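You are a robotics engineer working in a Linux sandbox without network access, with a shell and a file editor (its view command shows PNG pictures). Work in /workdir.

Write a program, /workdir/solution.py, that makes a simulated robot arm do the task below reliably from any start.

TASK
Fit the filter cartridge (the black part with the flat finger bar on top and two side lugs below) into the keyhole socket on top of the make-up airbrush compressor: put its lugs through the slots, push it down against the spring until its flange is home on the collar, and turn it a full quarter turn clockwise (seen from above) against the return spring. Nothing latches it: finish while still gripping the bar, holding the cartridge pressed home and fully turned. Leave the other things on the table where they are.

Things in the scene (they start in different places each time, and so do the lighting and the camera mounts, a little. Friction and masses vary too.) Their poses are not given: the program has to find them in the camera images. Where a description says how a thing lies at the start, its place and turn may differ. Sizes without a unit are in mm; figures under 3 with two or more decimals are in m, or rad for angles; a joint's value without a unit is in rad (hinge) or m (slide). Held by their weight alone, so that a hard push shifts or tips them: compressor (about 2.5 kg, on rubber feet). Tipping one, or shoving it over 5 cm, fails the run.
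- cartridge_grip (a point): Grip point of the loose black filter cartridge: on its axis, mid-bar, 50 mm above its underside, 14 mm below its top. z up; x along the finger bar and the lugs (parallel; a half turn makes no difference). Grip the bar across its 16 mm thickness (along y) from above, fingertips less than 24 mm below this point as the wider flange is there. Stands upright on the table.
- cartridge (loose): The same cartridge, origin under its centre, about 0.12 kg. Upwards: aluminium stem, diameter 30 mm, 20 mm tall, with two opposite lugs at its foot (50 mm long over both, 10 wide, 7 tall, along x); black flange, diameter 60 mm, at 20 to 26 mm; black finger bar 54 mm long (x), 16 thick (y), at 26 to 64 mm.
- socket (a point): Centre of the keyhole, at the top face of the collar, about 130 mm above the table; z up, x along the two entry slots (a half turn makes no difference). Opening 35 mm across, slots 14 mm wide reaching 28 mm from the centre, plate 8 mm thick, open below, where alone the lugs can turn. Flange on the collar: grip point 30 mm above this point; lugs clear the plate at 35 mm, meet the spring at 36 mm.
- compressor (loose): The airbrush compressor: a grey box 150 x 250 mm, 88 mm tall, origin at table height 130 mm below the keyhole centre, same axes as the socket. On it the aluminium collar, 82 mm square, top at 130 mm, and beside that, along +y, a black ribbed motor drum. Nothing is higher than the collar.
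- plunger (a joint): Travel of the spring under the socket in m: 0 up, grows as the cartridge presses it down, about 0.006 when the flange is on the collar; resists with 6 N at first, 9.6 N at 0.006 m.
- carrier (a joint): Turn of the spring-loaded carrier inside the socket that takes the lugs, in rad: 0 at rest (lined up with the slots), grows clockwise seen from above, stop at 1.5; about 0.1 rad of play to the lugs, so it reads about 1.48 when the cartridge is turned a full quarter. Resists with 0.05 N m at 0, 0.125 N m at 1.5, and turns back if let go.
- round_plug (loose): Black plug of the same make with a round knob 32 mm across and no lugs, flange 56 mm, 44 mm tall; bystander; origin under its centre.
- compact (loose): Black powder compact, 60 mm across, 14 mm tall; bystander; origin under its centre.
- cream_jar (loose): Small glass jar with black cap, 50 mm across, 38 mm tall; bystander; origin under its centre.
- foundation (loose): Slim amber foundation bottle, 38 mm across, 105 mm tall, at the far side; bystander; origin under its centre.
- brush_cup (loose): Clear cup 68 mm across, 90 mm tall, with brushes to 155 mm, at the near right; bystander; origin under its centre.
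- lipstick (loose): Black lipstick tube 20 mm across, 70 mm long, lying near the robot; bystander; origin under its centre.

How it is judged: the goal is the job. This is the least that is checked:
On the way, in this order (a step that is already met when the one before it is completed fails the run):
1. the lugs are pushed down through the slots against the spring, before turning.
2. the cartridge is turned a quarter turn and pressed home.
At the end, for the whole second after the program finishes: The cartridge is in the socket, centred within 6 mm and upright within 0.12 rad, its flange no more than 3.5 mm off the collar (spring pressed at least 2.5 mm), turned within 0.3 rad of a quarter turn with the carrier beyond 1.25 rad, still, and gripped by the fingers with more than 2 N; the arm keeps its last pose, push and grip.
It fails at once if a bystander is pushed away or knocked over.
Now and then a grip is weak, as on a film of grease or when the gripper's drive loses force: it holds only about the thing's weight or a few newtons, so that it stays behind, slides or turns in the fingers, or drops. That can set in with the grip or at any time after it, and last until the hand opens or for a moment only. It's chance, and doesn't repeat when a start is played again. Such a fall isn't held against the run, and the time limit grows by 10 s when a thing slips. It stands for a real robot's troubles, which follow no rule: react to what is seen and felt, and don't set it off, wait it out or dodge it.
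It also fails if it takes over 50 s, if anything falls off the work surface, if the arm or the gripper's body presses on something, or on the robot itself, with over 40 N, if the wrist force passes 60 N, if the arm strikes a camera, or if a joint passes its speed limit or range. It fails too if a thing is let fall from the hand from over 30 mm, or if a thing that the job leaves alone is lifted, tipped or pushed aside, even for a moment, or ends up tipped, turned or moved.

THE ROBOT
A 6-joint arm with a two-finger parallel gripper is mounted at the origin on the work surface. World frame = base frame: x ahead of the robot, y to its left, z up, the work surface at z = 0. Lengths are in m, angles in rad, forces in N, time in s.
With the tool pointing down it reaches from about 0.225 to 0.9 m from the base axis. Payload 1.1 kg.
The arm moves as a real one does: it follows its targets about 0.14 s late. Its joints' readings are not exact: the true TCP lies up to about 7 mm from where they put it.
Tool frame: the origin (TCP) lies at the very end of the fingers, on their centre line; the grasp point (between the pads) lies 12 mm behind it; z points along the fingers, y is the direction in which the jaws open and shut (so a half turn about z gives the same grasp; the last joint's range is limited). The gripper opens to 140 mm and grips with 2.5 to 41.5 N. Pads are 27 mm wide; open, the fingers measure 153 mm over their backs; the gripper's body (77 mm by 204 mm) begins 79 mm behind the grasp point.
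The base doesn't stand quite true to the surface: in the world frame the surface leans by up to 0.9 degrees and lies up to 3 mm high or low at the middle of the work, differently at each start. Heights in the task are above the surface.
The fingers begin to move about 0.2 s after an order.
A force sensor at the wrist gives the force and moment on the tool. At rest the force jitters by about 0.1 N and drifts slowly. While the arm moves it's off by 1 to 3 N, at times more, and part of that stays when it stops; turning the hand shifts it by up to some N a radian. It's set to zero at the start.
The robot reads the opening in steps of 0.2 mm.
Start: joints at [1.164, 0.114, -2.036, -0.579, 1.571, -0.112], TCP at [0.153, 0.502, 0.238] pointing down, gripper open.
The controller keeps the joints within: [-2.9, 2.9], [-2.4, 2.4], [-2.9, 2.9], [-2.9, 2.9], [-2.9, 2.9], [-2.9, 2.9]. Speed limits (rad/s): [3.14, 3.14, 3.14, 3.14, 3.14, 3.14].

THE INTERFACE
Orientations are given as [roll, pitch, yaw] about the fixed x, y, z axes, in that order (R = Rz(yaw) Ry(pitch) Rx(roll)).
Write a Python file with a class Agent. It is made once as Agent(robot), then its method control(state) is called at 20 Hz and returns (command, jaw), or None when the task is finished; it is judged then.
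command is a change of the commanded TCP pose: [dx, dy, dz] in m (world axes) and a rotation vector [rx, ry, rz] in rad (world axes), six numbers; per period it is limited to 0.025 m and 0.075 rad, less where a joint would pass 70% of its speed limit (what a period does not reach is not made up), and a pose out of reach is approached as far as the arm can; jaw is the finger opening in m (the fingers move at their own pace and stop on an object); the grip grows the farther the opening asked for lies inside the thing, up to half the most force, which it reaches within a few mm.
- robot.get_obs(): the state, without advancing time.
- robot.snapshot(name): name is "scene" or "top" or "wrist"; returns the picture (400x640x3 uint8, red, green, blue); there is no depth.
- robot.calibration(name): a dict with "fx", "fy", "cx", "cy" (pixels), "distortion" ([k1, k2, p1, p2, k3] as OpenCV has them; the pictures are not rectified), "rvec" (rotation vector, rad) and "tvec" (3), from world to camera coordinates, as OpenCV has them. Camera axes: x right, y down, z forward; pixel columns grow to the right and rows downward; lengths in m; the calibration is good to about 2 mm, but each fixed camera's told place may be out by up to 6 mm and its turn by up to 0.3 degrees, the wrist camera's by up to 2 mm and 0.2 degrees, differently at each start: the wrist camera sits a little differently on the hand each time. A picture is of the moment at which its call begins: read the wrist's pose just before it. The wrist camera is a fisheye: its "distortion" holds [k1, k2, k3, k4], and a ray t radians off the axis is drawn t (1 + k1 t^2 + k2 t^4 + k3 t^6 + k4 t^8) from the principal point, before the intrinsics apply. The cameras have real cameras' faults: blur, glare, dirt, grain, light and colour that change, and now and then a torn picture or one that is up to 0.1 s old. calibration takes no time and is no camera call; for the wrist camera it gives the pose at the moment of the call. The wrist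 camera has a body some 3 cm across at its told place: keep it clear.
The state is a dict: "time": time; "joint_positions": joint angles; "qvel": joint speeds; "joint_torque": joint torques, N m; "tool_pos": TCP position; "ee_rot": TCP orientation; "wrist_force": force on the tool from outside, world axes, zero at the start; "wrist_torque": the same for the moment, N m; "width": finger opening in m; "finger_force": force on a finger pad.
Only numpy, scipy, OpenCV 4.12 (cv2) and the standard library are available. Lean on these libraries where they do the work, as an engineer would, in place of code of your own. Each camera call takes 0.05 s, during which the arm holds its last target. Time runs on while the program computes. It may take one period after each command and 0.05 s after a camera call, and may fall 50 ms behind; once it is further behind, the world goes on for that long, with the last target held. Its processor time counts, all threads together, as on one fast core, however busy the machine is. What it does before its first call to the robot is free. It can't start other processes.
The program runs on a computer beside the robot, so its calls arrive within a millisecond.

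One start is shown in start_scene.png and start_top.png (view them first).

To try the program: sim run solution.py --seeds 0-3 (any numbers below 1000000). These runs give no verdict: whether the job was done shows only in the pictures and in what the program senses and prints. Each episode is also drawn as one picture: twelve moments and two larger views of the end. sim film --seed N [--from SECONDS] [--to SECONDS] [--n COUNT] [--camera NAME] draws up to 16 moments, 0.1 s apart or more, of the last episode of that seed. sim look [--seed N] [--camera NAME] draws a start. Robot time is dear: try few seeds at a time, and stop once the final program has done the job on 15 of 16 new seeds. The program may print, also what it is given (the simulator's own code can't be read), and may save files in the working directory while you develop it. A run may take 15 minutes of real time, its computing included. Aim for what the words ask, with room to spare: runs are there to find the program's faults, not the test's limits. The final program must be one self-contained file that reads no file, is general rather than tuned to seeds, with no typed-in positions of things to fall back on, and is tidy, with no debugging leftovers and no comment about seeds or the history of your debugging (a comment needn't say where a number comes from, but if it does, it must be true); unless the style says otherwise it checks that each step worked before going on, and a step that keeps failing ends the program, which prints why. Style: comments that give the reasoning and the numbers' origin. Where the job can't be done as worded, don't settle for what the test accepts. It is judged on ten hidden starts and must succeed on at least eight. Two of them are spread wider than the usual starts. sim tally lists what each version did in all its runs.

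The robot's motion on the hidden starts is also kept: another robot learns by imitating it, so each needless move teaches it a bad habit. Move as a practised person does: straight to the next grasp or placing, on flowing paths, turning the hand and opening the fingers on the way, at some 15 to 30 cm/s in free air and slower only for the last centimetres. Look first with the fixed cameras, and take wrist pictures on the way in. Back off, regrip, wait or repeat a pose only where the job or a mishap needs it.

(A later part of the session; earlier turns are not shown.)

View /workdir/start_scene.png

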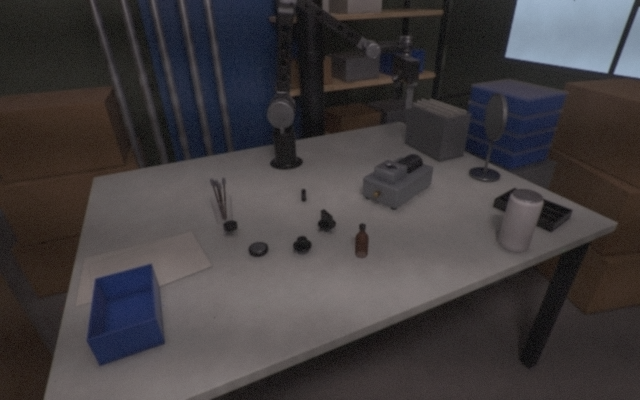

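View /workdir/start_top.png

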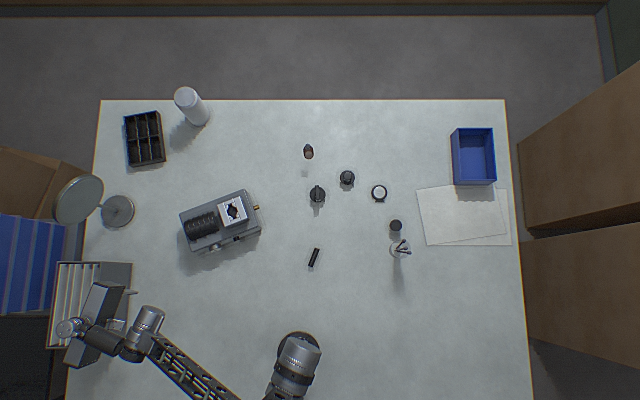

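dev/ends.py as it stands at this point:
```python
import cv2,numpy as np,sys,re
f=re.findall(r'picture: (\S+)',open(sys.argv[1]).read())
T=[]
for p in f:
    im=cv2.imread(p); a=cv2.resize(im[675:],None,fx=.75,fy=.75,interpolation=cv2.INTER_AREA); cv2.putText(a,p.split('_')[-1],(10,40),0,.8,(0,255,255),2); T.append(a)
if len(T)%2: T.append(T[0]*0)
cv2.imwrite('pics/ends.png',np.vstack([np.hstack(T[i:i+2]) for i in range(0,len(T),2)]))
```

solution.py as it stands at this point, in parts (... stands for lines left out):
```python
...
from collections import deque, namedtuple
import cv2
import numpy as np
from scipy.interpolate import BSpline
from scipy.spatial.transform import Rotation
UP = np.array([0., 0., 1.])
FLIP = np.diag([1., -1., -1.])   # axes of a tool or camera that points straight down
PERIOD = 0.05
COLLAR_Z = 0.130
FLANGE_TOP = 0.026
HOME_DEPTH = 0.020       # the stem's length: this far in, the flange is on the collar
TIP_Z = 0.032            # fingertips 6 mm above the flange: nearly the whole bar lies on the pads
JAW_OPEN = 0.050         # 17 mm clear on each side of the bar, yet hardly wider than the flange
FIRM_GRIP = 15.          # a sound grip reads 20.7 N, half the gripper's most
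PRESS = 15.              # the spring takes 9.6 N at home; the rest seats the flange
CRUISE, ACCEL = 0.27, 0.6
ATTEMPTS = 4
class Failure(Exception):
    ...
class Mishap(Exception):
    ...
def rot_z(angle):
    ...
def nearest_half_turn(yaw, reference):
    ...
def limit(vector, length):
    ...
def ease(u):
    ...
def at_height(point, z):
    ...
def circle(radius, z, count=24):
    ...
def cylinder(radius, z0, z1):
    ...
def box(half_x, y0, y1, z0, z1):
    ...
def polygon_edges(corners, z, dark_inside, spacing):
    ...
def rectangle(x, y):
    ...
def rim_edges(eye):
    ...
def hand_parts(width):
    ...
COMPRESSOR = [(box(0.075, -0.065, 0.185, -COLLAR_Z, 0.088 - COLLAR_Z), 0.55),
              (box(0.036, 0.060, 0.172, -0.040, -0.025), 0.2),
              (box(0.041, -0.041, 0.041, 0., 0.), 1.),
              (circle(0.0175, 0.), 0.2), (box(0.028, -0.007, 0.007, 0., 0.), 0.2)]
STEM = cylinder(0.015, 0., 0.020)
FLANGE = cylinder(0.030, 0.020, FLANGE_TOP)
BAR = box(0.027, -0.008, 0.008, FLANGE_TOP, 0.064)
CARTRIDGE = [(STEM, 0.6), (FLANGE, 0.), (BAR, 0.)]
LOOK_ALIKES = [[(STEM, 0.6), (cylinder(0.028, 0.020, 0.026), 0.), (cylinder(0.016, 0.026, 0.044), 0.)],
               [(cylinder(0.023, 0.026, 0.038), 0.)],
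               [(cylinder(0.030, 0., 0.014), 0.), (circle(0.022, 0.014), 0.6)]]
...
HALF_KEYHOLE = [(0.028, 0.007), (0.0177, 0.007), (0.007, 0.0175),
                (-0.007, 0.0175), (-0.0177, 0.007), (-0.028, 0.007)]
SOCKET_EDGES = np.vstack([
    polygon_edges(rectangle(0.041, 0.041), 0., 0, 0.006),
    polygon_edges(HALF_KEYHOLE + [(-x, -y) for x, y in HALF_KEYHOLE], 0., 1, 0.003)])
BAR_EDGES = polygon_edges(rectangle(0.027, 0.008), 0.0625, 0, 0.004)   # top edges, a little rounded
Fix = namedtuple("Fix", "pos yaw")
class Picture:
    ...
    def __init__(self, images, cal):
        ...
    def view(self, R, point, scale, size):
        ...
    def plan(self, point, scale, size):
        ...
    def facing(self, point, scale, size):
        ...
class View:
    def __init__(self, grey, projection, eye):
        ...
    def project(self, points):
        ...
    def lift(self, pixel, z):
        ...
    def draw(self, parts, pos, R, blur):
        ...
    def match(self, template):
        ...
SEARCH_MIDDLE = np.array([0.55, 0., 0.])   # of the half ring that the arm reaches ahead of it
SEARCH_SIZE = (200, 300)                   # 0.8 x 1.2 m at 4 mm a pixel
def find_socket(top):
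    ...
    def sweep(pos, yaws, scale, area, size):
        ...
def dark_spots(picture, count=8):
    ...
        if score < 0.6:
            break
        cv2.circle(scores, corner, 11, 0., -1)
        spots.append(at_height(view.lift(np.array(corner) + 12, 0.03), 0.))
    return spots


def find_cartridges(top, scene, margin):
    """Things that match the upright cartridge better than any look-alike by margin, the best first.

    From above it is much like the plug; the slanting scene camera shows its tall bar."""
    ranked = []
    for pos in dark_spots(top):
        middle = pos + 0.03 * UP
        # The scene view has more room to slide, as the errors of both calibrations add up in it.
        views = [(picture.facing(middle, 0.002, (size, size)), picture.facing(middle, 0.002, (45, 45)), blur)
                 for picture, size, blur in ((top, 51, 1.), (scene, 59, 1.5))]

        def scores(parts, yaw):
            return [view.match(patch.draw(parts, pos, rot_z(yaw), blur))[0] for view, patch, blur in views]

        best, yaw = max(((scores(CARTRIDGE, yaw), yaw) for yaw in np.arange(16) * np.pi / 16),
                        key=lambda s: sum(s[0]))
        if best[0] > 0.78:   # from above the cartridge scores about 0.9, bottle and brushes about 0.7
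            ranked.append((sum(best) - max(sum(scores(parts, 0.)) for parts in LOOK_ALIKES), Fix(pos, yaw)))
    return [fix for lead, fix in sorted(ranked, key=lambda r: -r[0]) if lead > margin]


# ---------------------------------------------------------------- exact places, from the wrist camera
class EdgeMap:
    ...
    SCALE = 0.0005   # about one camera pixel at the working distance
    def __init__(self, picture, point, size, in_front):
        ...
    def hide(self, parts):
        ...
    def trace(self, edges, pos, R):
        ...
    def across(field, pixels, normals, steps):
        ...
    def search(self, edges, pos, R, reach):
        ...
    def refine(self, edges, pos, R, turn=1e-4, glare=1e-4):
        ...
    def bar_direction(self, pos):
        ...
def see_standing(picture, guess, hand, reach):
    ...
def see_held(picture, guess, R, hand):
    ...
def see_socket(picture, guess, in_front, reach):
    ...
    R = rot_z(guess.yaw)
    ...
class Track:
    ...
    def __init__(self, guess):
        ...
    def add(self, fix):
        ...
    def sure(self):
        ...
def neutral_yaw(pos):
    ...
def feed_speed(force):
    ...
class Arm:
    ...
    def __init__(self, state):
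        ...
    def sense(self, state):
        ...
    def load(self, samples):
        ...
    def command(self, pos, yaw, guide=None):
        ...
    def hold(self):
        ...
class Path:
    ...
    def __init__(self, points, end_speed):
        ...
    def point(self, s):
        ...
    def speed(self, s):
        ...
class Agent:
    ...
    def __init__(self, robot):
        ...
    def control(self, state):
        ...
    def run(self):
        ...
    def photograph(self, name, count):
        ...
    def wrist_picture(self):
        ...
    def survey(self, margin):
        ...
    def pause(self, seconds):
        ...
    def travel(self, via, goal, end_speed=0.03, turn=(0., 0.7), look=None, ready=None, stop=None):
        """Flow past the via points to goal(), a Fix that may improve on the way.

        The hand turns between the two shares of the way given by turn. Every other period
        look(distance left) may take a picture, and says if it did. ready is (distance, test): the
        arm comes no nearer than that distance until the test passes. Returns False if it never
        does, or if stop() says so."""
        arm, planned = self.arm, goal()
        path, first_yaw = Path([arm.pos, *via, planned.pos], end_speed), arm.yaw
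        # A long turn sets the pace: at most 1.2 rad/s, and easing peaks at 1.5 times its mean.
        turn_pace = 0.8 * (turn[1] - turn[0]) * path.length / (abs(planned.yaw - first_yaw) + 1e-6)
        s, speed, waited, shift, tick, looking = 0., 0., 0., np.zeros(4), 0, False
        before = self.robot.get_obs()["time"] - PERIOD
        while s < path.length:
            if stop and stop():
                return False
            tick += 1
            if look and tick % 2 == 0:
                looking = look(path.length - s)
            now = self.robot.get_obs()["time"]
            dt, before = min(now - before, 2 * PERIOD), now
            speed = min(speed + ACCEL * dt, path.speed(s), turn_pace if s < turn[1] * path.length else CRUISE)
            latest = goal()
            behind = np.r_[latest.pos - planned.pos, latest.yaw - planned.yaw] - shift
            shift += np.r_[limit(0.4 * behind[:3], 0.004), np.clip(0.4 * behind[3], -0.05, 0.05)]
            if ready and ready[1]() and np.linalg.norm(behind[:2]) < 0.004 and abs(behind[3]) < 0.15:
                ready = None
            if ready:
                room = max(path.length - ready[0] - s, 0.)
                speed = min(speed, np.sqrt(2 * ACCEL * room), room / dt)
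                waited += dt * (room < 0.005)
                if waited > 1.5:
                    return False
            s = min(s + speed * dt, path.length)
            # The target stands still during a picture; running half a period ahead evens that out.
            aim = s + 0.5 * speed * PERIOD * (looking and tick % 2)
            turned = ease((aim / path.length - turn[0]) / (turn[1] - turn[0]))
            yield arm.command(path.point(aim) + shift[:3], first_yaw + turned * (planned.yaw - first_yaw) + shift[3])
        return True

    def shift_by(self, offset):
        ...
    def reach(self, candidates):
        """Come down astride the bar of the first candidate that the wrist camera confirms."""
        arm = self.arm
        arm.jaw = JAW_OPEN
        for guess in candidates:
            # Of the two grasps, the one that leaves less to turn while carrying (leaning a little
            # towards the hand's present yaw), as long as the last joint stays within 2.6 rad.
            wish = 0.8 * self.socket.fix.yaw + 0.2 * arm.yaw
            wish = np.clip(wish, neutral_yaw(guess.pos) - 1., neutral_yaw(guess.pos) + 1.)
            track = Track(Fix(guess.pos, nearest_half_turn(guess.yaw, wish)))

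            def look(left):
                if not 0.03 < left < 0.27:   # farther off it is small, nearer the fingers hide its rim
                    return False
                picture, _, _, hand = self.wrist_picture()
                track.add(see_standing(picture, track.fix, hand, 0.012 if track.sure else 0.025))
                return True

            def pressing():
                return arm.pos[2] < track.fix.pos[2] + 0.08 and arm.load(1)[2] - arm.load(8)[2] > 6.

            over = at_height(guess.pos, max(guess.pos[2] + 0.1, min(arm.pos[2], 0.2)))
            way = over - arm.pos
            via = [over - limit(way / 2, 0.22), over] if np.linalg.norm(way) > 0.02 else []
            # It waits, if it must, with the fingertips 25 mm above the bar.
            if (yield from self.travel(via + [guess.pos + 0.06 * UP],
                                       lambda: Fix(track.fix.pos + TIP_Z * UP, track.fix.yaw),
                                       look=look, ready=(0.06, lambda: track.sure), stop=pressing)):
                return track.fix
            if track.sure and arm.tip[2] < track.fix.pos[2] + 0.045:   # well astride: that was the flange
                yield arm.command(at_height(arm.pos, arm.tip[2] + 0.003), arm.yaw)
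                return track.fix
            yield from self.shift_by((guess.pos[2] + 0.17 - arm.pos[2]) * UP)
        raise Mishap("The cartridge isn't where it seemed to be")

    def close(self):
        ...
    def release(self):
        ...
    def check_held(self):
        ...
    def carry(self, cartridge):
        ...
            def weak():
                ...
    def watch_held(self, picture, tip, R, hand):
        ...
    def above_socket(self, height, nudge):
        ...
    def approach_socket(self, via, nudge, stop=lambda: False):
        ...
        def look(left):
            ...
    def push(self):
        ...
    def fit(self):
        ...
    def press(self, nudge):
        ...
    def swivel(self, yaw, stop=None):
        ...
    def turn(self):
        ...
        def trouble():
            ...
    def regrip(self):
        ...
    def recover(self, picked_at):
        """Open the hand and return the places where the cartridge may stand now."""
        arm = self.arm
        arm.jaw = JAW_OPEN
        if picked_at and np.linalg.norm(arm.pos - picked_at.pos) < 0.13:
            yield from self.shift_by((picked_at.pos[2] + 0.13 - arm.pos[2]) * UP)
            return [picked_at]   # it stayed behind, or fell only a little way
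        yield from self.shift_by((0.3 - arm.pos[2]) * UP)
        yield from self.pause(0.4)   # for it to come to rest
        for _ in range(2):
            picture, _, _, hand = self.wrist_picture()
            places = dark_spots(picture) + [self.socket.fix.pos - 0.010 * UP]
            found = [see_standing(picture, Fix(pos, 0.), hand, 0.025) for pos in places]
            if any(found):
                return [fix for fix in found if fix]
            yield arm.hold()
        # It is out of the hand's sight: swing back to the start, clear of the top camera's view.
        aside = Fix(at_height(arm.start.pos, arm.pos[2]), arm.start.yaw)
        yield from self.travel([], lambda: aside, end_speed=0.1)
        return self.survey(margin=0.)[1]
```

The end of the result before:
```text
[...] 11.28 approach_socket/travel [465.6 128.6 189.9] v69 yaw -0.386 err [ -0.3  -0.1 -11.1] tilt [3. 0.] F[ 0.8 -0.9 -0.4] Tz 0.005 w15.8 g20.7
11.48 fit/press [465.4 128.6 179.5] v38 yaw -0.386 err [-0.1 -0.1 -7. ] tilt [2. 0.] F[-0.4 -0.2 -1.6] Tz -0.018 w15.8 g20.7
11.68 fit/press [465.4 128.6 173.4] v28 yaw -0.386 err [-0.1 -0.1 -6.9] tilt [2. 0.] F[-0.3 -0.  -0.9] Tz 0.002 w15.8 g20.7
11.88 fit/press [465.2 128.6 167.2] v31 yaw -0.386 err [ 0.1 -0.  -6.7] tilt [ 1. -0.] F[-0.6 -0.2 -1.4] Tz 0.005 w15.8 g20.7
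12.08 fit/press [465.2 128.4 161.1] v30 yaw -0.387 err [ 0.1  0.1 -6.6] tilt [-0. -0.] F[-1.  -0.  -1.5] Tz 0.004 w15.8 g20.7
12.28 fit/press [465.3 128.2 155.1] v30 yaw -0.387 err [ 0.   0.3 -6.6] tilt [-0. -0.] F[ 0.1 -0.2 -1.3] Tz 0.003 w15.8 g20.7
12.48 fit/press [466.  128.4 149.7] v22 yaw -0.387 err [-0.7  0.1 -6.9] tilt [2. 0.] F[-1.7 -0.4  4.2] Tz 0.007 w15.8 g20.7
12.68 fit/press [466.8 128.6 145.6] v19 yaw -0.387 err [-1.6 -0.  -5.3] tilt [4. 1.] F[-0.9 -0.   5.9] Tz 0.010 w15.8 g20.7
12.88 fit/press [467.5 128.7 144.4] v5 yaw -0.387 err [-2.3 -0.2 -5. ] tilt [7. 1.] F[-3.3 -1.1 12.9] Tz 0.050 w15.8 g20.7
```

```bash
cd /workdir; cat > dev/t6.py <<'E'
import sys,pickle,glob,numpy as np,cv2
sys.path.insert(0,'.')
from solution import *
np.set_printoptions(precision=2,suppress=True,linewidth=250)
T=[];data=[]
for f in sorted(glob.glob('data/run*.pkl')):
  d=pickle.load(open(f,'rb')); L=d['log']; sh=d['shots']
  g=[x for x in L if 'close' in x['tag']][0]; true=g['ee_rot'][2]
  top=Picture([sh[0][3],sh[1][3]],sh[0][2]); sc=Picture([sh[2][3],sh[3][3]],sh[2][2])
  c=find_cartridges(top,sc,-.2)[0]
  mid=c.pos+.03*UP; Y=true+np.arange(-8,8)*np.pi/16
  S=[[p.facing(mid,.002,(n,n)).match(p.facing(mid,.002,(45,45)).draw(CARTRIDGE,c.pos,rot_z(y),b))[0] for y in Y] for p,n,b in((top,51,1.),(sc,59,1.5))]
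  S=np.array(S); print(f,'pos err %.0f yaw err %.2f'%(np.linalg.norm((c.pos-g['tool_pos'])[:2])*1e3,nearest_half_turn(c.yaw,true)-true),'top',round(Y[S[0].argmax()]-true,2),'scene',round(Y[S[1].argmax()]-true,2), 'margin vs far %.3f'%(S.sum(0)[6:11].max()-np.r_[S.sum(0)[:5],S.sum(0)[12:]].max()))
  if '104' in f: print(S*100)
  row=[]
  for p in (top,sc):
    v=p.facing(mid,.0007,(150,150)); row+=[v.grey/np.percentile(v.grey,90)*220]
  T.append(np.hstack(row))
while len(T)%6: T.append(T[0]*0)
cv2.imwrite('pics/t.png',np.vstack([np.hstack(T[i:i+6]) for i in range(0,len(T),6)]).clip(0,255).astype(np.uint8))
E
python3 dev/t6.py
```

View /workdir/pics/t.png

```text
data/run0.pkl pos err 10 yaw err -0.06 top 0.79 scene -0.2 margin vs far 0.077
data/run1.pkl pos err 12 yaw err 0.07 top 0.0 scene 0.0 margin vs far 0.145
data/run10.pkl pos err 5 yaw err -0.11 top -0.2 scene 0.0 margin vs far 0.077
data/run104.pkl pos err 13 yaw err 1.37 top 0.59 scene 1.37 margin vs far -0.029
[[94.07 94.   93.8  93.53 93.01 92.97 93.02 93.37 93.71 94.04 94.14 94.24 94.14 94.15 94.09 94.14]
 [86.03 82.68 78.03 74.32 77.99 81.72 83.92 84.68 83.9  83.16 83.55 84.32 83.68 84.5  85.75 86.85]]
data/run11.pkl pos err 5 yaw err 0.13 top 0.2 scene 0.0 margin vs far 0.101
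data/run12.pkl pos err 15 yaw err 0.00 top 0.0 scene -0.59 margin vs far 0.003
data/run13.pkl pos err 6 yaw err 0.19 top 0.0 scene 0.2 margin vs far 0.073
data/run14.pkl pos err 11 yaw err 0.10 top 0.0 scene 0.0 margin vs far 0.084
data/run15.pkl pos err 8 yaw err 0.04 top 0.0 scene 0.2 margin vs far 0.116
data/run16.pkl pos err 2 yaw err -0.06 top 0.79 scene 0.0 margin vs far 0.042
data/run17.pkl pos err 7 yaw err -0.19 top -0.79 scene -0.2 margin vs far 0.053
data/run2.pkl pos err 7 yaw err 0.07 top 0.2 scene 0.0 margin vs far 0.046
data/run20.pkl pos err 6 yaw err 0.71 top 0.2 scene 0.79 margin vs far -0.012
data/run21.pkl pos err 9 yaw err 0.10 top 0.2 scene 0.0 margin vs far 0.085
data/run22.pkl pos err 4 yaw err 0.14 top -1.37 scene 0.2 margin vs far 0.065
data/run23.pkl pos err 5 yaw err -0.14 top -0.2 scene 0.0 margin vs far 0.093
data/run24.pkl pos err 13 yaw err 0.06 top 0.0 scene 0.0 margin vs far 0.134
data/run25.pkl pos err 13 yaw err -0.03 top 0.2 scene -0.2 margin vs far 0.034
data/run3.pkl pos err 2 yaw err -0.15 top 0.2 scene -0.2 margin vs far 0.073
data/run4.pkl pos err 4 yaw err 0.07 top 0.0 scene 0.2 margin vs far 0.049
data/run5.pkl pos err 7 yaw err 0.04 top 0.39 scene -0.2 margin vs far 0.074
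data/run6.pkl pos err 2 yaw err 0.07 top 0.0 scene 0.2 margin vs far 0.065
data/run7.pkl pos err 3 yaw err 0.13 top 0.0 scene 0.0 margin vs far 0.134
data/run8.pkl pos err 2 yaw err 0.20 top -0.2 scene 0.2 margin vs far 0.050
data/run9.pkl pos err 8 yaw err 0.13 top 0.0 scene 0.2 margin vs far 0.102
```

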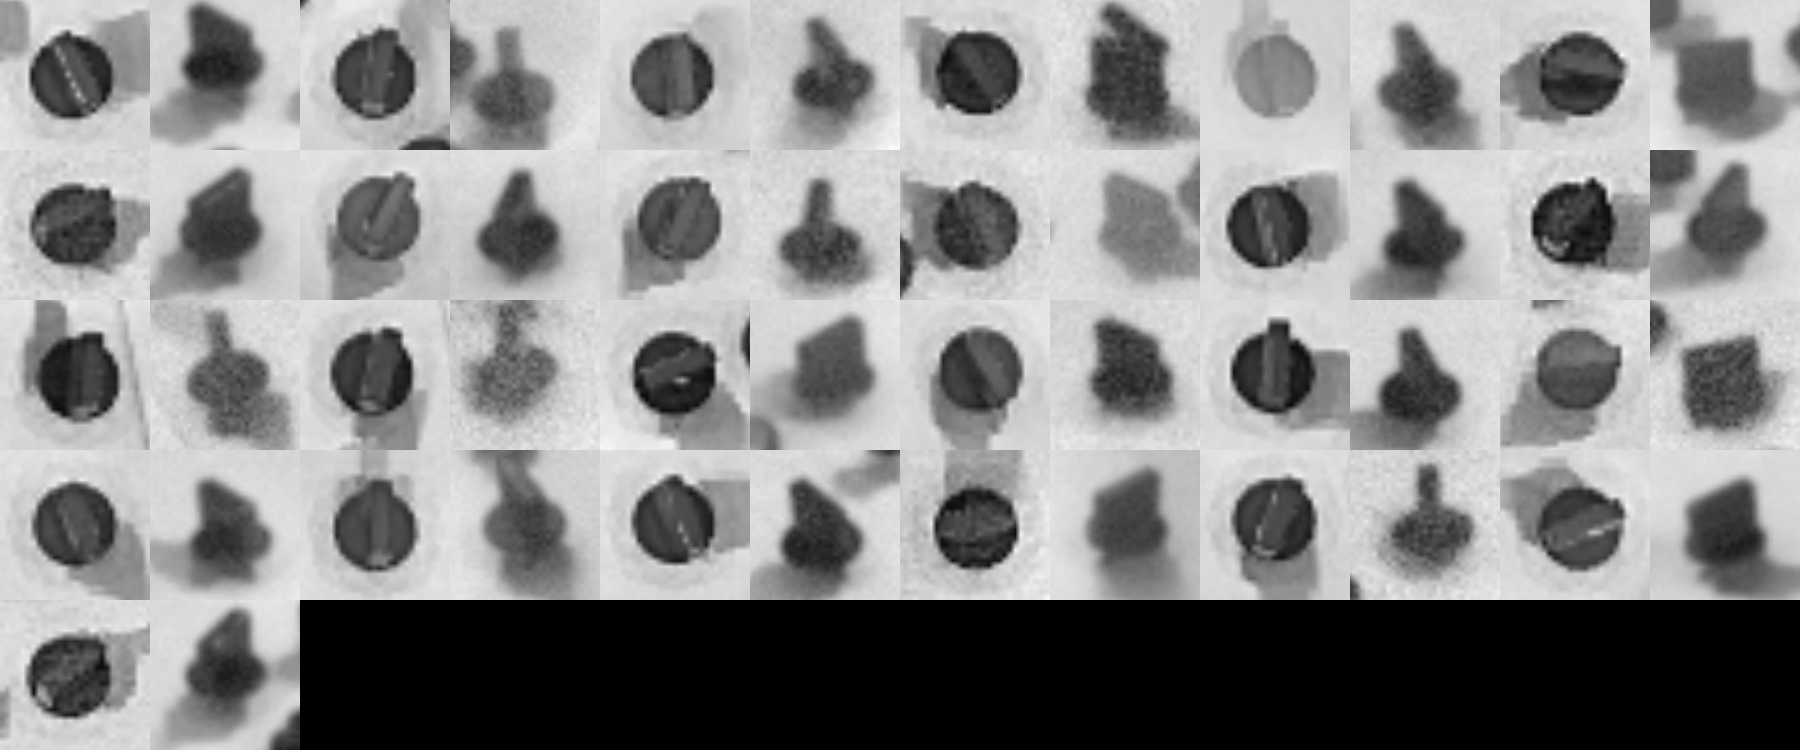

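```bash
cd /workdir; python3 - <<'E'
s=open('solution.py').read()
def rep(a,b):
    global s
    assert s.count(a)==1,(s.count(a),a); s=s.replace(a,b)
rep('''def find_cartridges(top''','''def grain_direction(top, pos):
    """Which way the edges on the flange run, seen from above, as a complex number: its angle is
    twice the yaw, and its length goes from 0 (no common direction) to 1 (all parallel)."""
    grey = cv2.GaussianBlur(top.plan(pos + 0.035 * UP, 0.002, (31, 31)).grey, (0, 0), 0.8)
    inside = cv2.circle(np.zeros((31, 31), np.uint8), (15, 15), 8, 1, -1) > 0   # well within the rim
    along = (cv2.Scharr(grey, -1, 0, 1) + 1j * cv2.Scharr(grey, -1, 1, 0))[inside]
    return np.sum(along ** 2) / (np.sum(np.abs(along) ** 2) + 1e-6)


def find_cartridges(top''')
rep('''        best, yaw = max(((scores(CARTRIDGE, yaw), yaw) for yaw in np.arange(16) * np.pi / 16),
                        key=lambda s: sum(s[0]))
''','''        # Something behind it can spoil its outline in the scene view, so the bar's edges vote too.
        grain = grain_direction(top, pos)
        best, yaw = max(((scores(CARTRIDGE, yaw), yaw) for yaw in np.arange(16) * np.pi / 16),
                        key=lambda s: sum(s[0]) + 0.06 * np.real(grain * np.exp(-2j * s[1])))
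''')
rep('''                picture, _, _, hand = self.wrist_picture()
                track.add(see_standing(picture, track.fix, hand, 0.012 if track.sure else 0.025))
''','''                if track.support >= 3 and abs(track.fix.yaw - arm.yaw) > 0.3:   # pictures would slow the turn
                    return False
                picture, _, _, hand = self.wrist_picture()
                # If the bar proves to lie quite otherwise, lean towards the handier grasp.
                expected = Fix(track.fix.pos, np.clip((track.fix.yaw + wish) / 2, neutral - 1.2, neutral + 1.2))
                track.add(see_standing(picture, expected, hand, 0.012 if track.sure else 0.025))
''')
rep('''            wish = 0.8 * self.socket.fix.yaw + 0.2 * arm.yaw
            wish = np.clip(wish, neutral_yaw(guess.pos) - 1., neutral_yaw(guess.pos) + 1.)
''','''            neutral = neutral_yaw(guess.pos)
            wish = np.clip(0.8 * self.socket.fix.yaw + 0.2 * arm.yaw, neutral - 1., neutral + 1.)
''')
rep("np.clip(0.4 * behind[3], -0.05, 0.05)","np.clip(0.4 * behind[3], -0.065, 0.065)")
open('solution.py','w').write(s)
E
sed -i "s/'margin vs far/'grain %.2f %.2f'%(abs(grain_direction(top,c.pos)),nearest_half_turn(np.angle(grain_direction(top,c.pos))\/2,true)-true),'margin vs far/" dev/t6.py; python3 dev/t6.py
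```

```text
data/run0.pkl pos err 10 yaw err -0.06 top 0.79 scene -0.2 grain 0.85 -0.06 margin vs far 0.077
data/run1.pkl pos err 12 yaw err 0.07 top 0.0 scene 0.0 grain 0.69 0.07 margin vs far 0.145
data/run10.pkl pos err 5 yaw err -0.11 top -0.2 scene 0.0 grain 0.94 -0.03 margin vs far 0.077
data/run104.pkl pos err 13 yaw err -0.00 top 0.59 scene 1.37 grain 0.84 0.04 margin vs far -0.029
[[94.07 94.   93.8  93.53 93.01 92.97 93.02 93.37 93.71 94.04 94.14 94.24 94.14 94.15 94.09 94.14]
 [86.03 82.68 78.03 74.32 77.99 81.72 83.92 84.68 83.9  83.16 83.55 84.32 83.68 84.5  85.75 86.85]]
data/run11.pkl pos err 5 yaw err 0.13 top 0.2 scene 0.0 grain 0.61 0.14 margin vs far 0.101
data/run12.pkl pos err 15 yaw err 0.00 top 0.0 scene -0.59 grain 0.85 0.10 margin vs far 0.003
data/run13.pkl pos err 6 yaw err -0.01 top 0.0 scene 0.2 grain 0.66 -0.01 margin vs far 0.073
data/run14.pkl pos err 11 yaw err 0.10 top 0.0 scene 0.0 grain 0.48 0.04 margin vs far 0.084
data/run15.pkl pos err 8 yaw err 0.04 top 0.0 scene 0.2 grain 0.75 0.04 margin vs far 0.116
data/run16.pkl pos err 2 yaw err -0.06 top 0.79 scene 0.0 grain 0.60 0.03 margin vs far 0.042
data/run17.pkl pos err 7 yaw err -0.19 top -0.79 scene -0.2 grain 0.83 -0.03 margin vs far 0.053
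data/run2.pkl pos err 7 yaw err 0.07 top 0.2 scene 0.0 grain 0.37 -0.03 margin vs far 0.046
data/run20.pkl pos err 6 yaw err 0.52 top 0.2 scene 0.79 grain 0.89 0.03 margin vs far -0.012
data/run21.pkl pos err 9 yaw err -0.10 top 0.2 scene 0.0 grain 0.85 -0.02 margin vs far 0.085
data/run22.pkl pos err 4 yaw err 0.14 top -1.37 scene 0.2 grain 0.42 -0.36 margin vs far 0.065
data/run23.pkl pos err 5 yaw err -0.14 top -0.2 scene 0.0 grain 0.91 -0.05 margin vs far 0.093
data/run24.pkl pos err 13 yaw err 0.06 top 0.0 scene 0.0 grain 0.93 0.01 margin vs far 0.134
data/run25.pkl pos err 13 yaw err -0.03 top 0.2 scene -0.2 grain 0.84 0.02 margin vs far 0.034
data/run3.pkl pos err 2 yaw err -0.15 top 0.2 scene -0.2 grain 0.78 0.01 margin vs far 0.073
data/run4.pkl pos err 4 yaw err 0.07 top 0.0 scene 0.2 grain 0.88 -0.06 margin vs far 0.049
data/run5.pkl pos err 7 yaw err 0.04 top 0.39 scene -0.2 grain 0.71 -0.01 margin vs far 0.074
data/run6.pkl pos err 2 yaw err 0.07 top 0.0 scene 0.2 grain 0.66 -0.09 margin vs far 0.065
data/run7.pkl pos err 3 yaw err -0.06 top 0.0 scene 0.0 grain 0.66 -0.01 margin vs far 0.134
data/run8.pkl pos err 2 yaw err 0.00 top -0.2 scene 0.2 grain 0.68 -0.13 margin vs far 0.050
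data/run9.pkl pos err 8 yaw err 0.13 top 0.0 scene 0.2 grain 0.59 -0.06 margin vs far 0.102
```

```bash
cd /workdir; python3 - <<'E'
s=open('solution.py').read()
a=s.index("        # Something behind it can spoil"); b=s.index("    return [fix for lead, fix")
s=s[:a]+'''        yaws = np.arange(16) * np.pi / 16
        fits = np.array([scores(CARTRIDGE, yaw) for yaw in yaws])
        if fits[:, 0].max() < 0.78:   # from above the cartridge scores about 0.9, bottle and brushes about 0.7
            continue
        # Something behind it can spoil its outline in the scene view, so the bar's edges vote too.
        votes = fits.sum(axis=1) + 0.2 * np.real(grain_direction(top, pos) * np.exp(-2j * yaws))
        lead = fits.sum(axis=1).max() - max(sum(scores(parts, 0.)) for parts in LOOK_ALIKES)
        ranked.append((lead, Fix(pos, yaws[np.argmax(votes)])))
'''+s[b:]
open('solution.py','w').write(s)
E
sed 's/    return \[fix for lead, fix in sorted(ranked, key=lambda r: -r\[0\]) if lead > margin\]/    return sorted(ranked, key=lambda r: -r[0])/' solution.py > dev/sol_dbg.py
cat > dev/t7.py <<'E'
import sys,pickle,glob,numpy as np
sys.path.insert(0,'dev')
from sol_dbg import *
for f in sorted(glob.glob('data/run*.pkl')):
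  d=pickle.load(open(f,'rb')); L=d['log']; sh=d['shots']
  g=[x for x in L if 'close' in x['tag']][0]; true=g['ee_rot'][2]
  top=Picture([sh[0][3],sh[1][3]],sh[0][2]); sc=Picture([sh[2][3],sh[3][3]],sh[2][2])
  r=find_cartridges(top,sc,-.2); c=r[0][1]
  print(f,'pos %.0f yaw %.2f'%(np.linalg.norm((c.pos-g['tool_pos'])[:2])*1e3,nearest_half_turn(c.yaw,true)-true),['%.2f/%.2f'%(l,abs(grain_direction(top,x.pos))) for l,x in r])
E
python3 dev/t7.py
```

```text
data/run0.pkl pos 10 yaw -0.06 ['0.07/0.85', '-0.04/0.22', '-0.15/0.69']
data/run1.pkl pos 12 yaw 0.07 ['0.03/0.69', '-0.17/0.19', '-0.29/0.29', '-0.58/0.55']
data/run10.pkl pos 5 yaw -0.11 ['0.06/0.94', '-0.03/0.41', '-0.05/0.12']
data/run104.pkl pos 13 yaw -0.00 ['0.22/0.84', '-0.08/0.42', '-0.14/0.29']
data/run11.pkl pos 5 yaw 0.13 ['0.07/0.61', '-0.16/0.16', '-0.23/0.17']
data/run12.pkl pos 15 yaw 0.00 ['0.16/0.85', '-0.12/0.10', '-0.17/0.22']
data/run13.pkl pos 6 yaw -0.01 ['0.12/0.66', '-0.02/0.37', '-0.11/0.29']
data/run14.pkl pos 11 yaw 0.10 ['0.12/0.48', '-0.11/0.28', '-0.15/0.12']
data/run15.pkl pos 8 yaw 0.04 ['0.12/0.75', '-0.02/0.42', '-0.12/0.45']
data/run16.pkl pos 2 yaw -0.06 ['0.10/0.60', '-0.04/0.54', '-0.11/0.36']
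data/run17.pkl pos 7 yaw 0.01 ['0.10/0.83', '-0.15/0.33', '-0.24/0.54', '-0.64/0.35']
data/run2.pkl pos 7 yaw 0.07 ['0.10/0.37', '-0.11/0.06', '-0.27/0.28', '-0.31/0.32']
data/run20.pkl pos 6 yaw 0.12 ['0.10/0.89', '-0.01/0.21', '-0.08/0.54']
data/run21.pkl pos 9 yaw -0.10 ['0.15/0.85', '-0.05/0.40', '-0.09/0.50']
data/run22.pkl pos 4 yaw -0.05 ['0.12/0.42', '-0.02/0.35', '-0.08/0.52']
data/run23.pkl pos 5 yaw -0.14 ['0.15/0.91', '-0.08/0.18', '-0.18/0.47']
data/run24.pkl pos 13 yaw 0.06 ['0.09/0.93', '-0.14/0.17', '-0.26/0.44']
data/run25.pkl pos 13 yaw -0.03 ['0.16/0.84', '-0.09/0.41', '-0.13/0.14']
data/run3.pkl pos 2 yaw -0.15 ['0.11/0.78', '-0.09/0.41', '-0.13/0.65', '-0.40/0.69']
data/run4.pkl pos 4 yaw 0.07 ['0.14/0.88', '-0.02/0.19', '-0.06/0.35']
data/run5.pkl pos 7 yaw 0.04 ['0.08/0.71', '-0.10/0.23', '-0.23/0.60', '-0.28/0.67']
data/run6.pkl pos 2 yaw 0.07 ['0.09/0.66', '0.03/0.26', '-0.13/0.35']
data/run7.pkl pos 3 yaw -0.06 ['0.11/0.66', '-0.07/0.33', '-0.15/0.52']
data/run8.pkl pos 2 yaw 0.00 ['0.13/0.68', '-0.12/0.48', '-0.18/0.38']
data/run9.pkl pos 8 yaw 0.13 ['0.07/0.59', '-0.03/0.19', '-0.15/0.20']
```

```bash
cd /workdir; sed -i 's/neutral - 1.2, neutral + 1.2/neutral - 1.3, neutral + 1.3/' solution.py; awk 'length>120' solution.py; sim run solution.py --seeds 200-207 > dev/f2.log 2>&1; grep -v "drawn\|printed" dev/f2.log | sed 's/(forces.*limit)//'; python3 dev/ends.py dev/f2.log
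```

View /workdir/pics/ends.png

```text
seed 200: ran (14.49 s, 0.09 s of it while the program computed)
  peaks : {'wrist_N': 16.71, 'joint_speed': 0.49}
    Fitted: turned 1.57 rad against 0.16 N m, pressed with 13 N, gripped with 21 N.
seed 201: ran (12.88 s, 0.08 s of it while the program computed)
  peaks : {'wrist_N': 18.22, 'joint_speed': 0.49}
    Fitted: turned 1.57 rad against 0.15 N m, pressed with 15 N, gripped with 21 N.
seed 202: ran (13.93 s, 0.08 s of it while the program computed)
  peaks : {'wrist_N': 17.21, 'joint_speed': 0.42}
    Fitted: turned 1.57 rad against 0.16 N m, pressed with 17 N, gripped with 21 N.
seed 203: ran (13.59 s, 0.09 s of it while the program computed)
  peaks : {'wrist_N': 19.45, 'joint_speed': 0.51}
    Fitted: turned 1.57 rad against 0.19 N m, pressed with 17 N, gripped with 21 N.
seed 204: ran (13.23 s, 0.08 s of it while the program computed)
  peaks : {'wrist_N': 14.62, 'joint_speed': 0.42}
    Fitted: turned 1.57 rad against 0.16 N m, pressed with 15 N, gripped with 21 N.
seed 205: ran (14.44 s, 0.09 s of it while the program computed)
  peaks : {'wrist_N': 18.03, 'joint_speed': 0.42}
    Fitted: turned 1.57 rad against 0.14 N m, pressed with 15 N, gripped with 21 N.
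seed 206: ran (12.89 s, 0.09 s of it while the program computed)
  peaks : {'wrist_N': 17.0, 'joint_speed': 0.41}
    Fitted: turned 1.57 rad against 0.16 N m, pressed with 15 N, gripped with 21 N.
seed 207: ran (13.14 s, 0.09 s of it while the program computed)
  peaks : {'wrist_N': 17.55, 'joint_speed': 0.41}
    Fitted: turned 1.57 rad against 0.16 N m, pressed with 15 N, gripped with 21 N.
8 run
```

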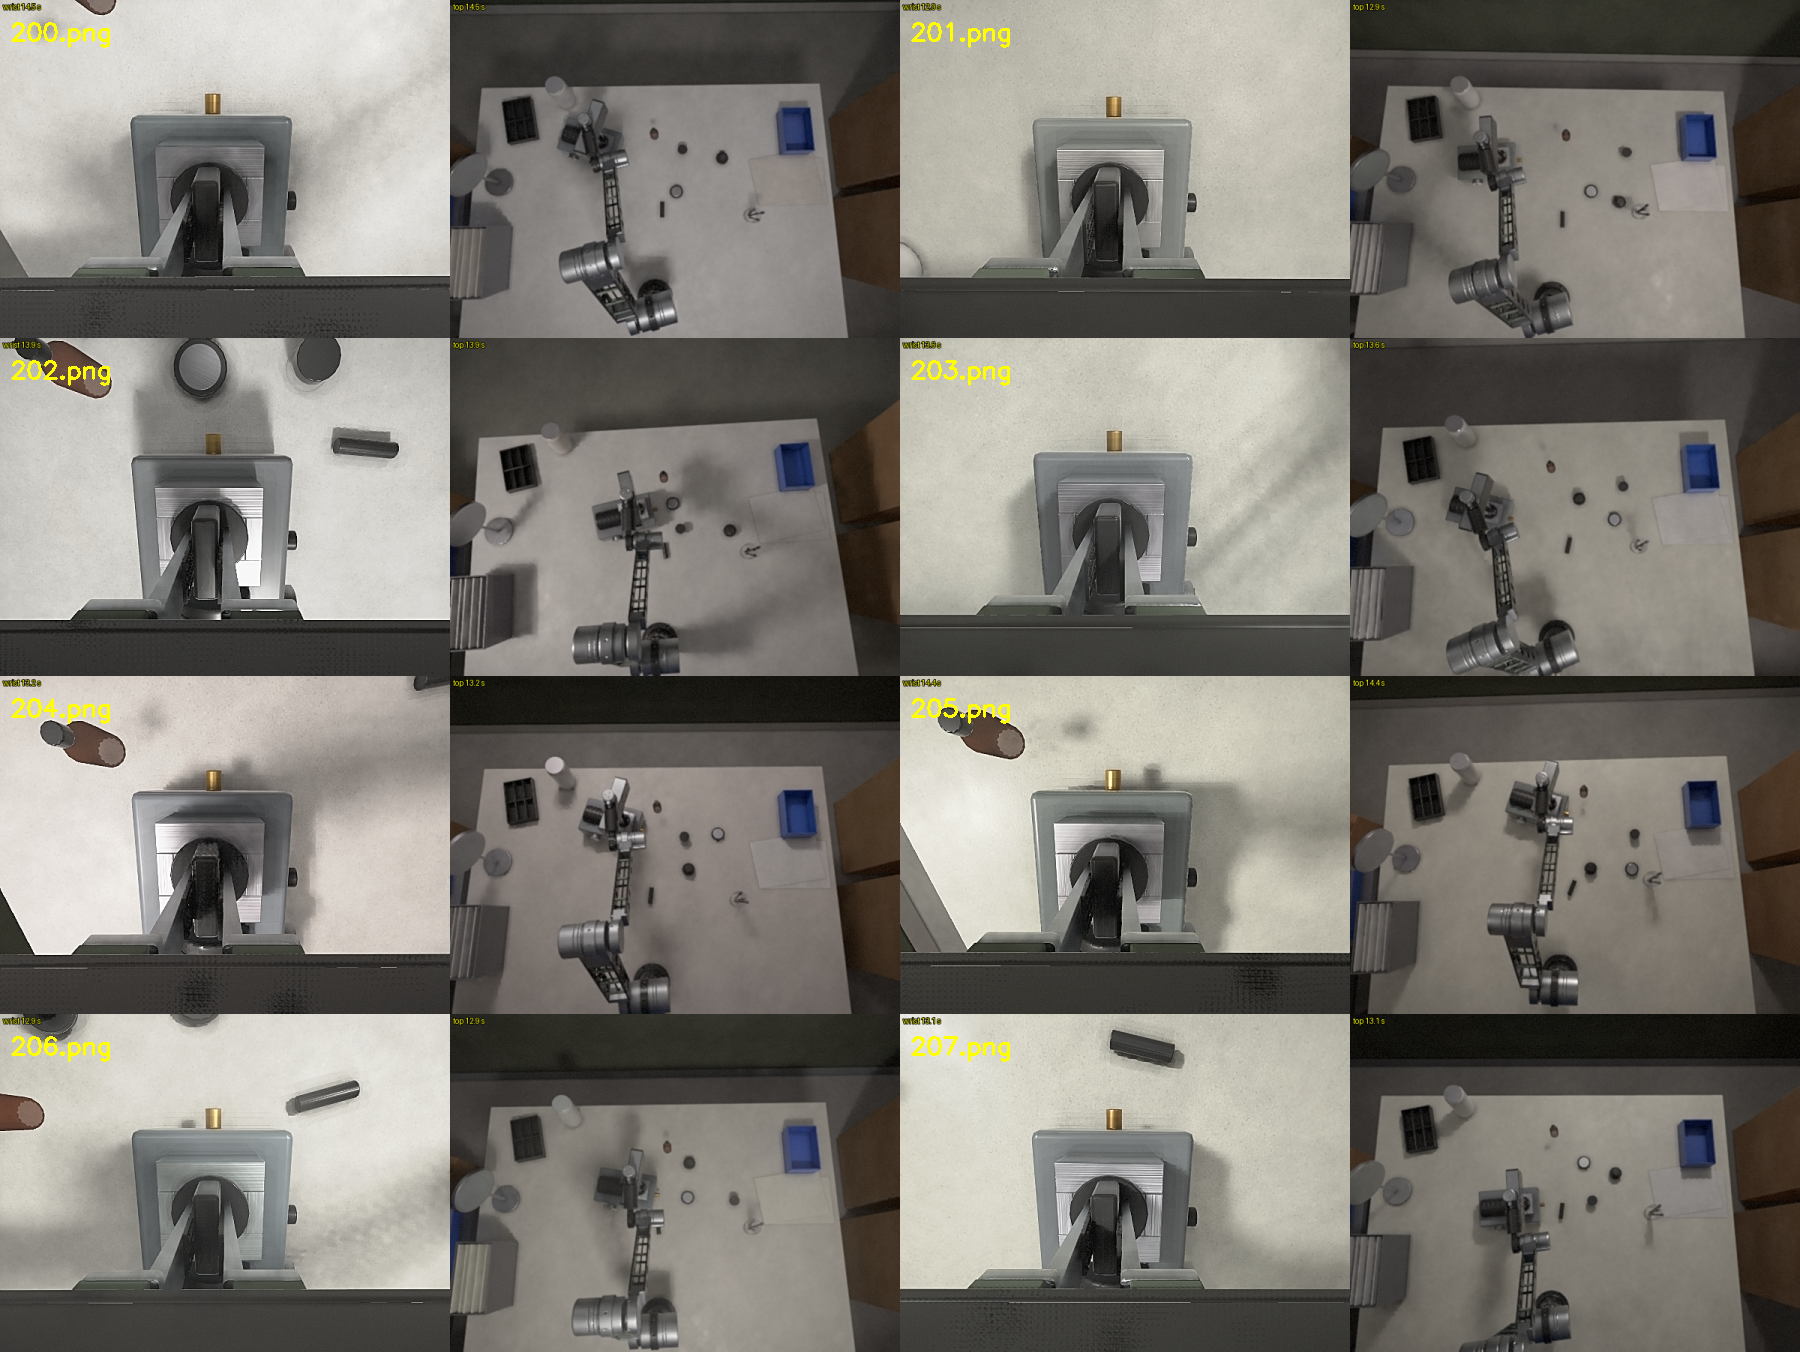

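```bash
cd /workdir; mkdir -p data/looks; time (for s in $(seq 1000 1159); do p=$(sim look --seed $s --camera top | sed 's/picture: //'); mv $p data/looks/$s.png; done)
cat > dev/t8.py <<'E'
import sys,pickle,glob,numpy as np,cv2
sys.path.insert(0,'.')
from solution import *
d=pickle.load(open('data/s003.pkl','rb')); cal=d['top_cal']
ref=Picture(d['top'],cal); T=ref.grey[231:257,391:417]
out=[]
for f in sorted(glob.glob('data/looks/*.png')):
    im=cv2.imread(f)[...,::-1].copy(); p=Picture([im],cal)
    r=cv2.matchTemplate(p.grey[200:310,360:470],T,cv2.TM_CCOEFF_NORMED); _,m,_,l=cv2.minMaxLoc(r); cup=np.array(l)+[373,213]
    for s in dark_spots(p):
        uv=cv2.projectPoints((s+.03*UP)[None],cal['rvec'],cal['tvec'],p.K,None)[0].ravel(); dist=np.linalg.norm(uv-cup)
        if 16<dist<40: 
            c=((uv+cup)/2).astype(int); a=im[c[1]-35:c[1]+35,c[0]-35:c[0]+35].astype(float); a=(255*np.clip(a/np.percentile(a,90)*.9,0,1)**.7).astype(np.uint8)
            a=cv2.resize(a,None,fx=3.4,fy=3.4,interpolation=cv2.INTER_CUBIC); cv2.putText(a,'%s %.0f'%(f[-8:-4],dist*3.6),(3,15),0,.55,(255,0,0),2); out.append((dist,a))
out.sort(key=lambda o:o[0]); print(len(out)); T=[o[1] for o in out][:48]
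while len(T)%8: T.append(T[0]*0)
cv2.imwrite('pics/t.png',np.vstack([np.hstack(T[i:i+8]) for i in range(0,len(T),8)])[...,::-1])
E
python3 dev/t8.py
```

View /workdir/pics/t.png

```text
96

real	4m10.316s
user	0m4.720s
sys	0m1.129s
```

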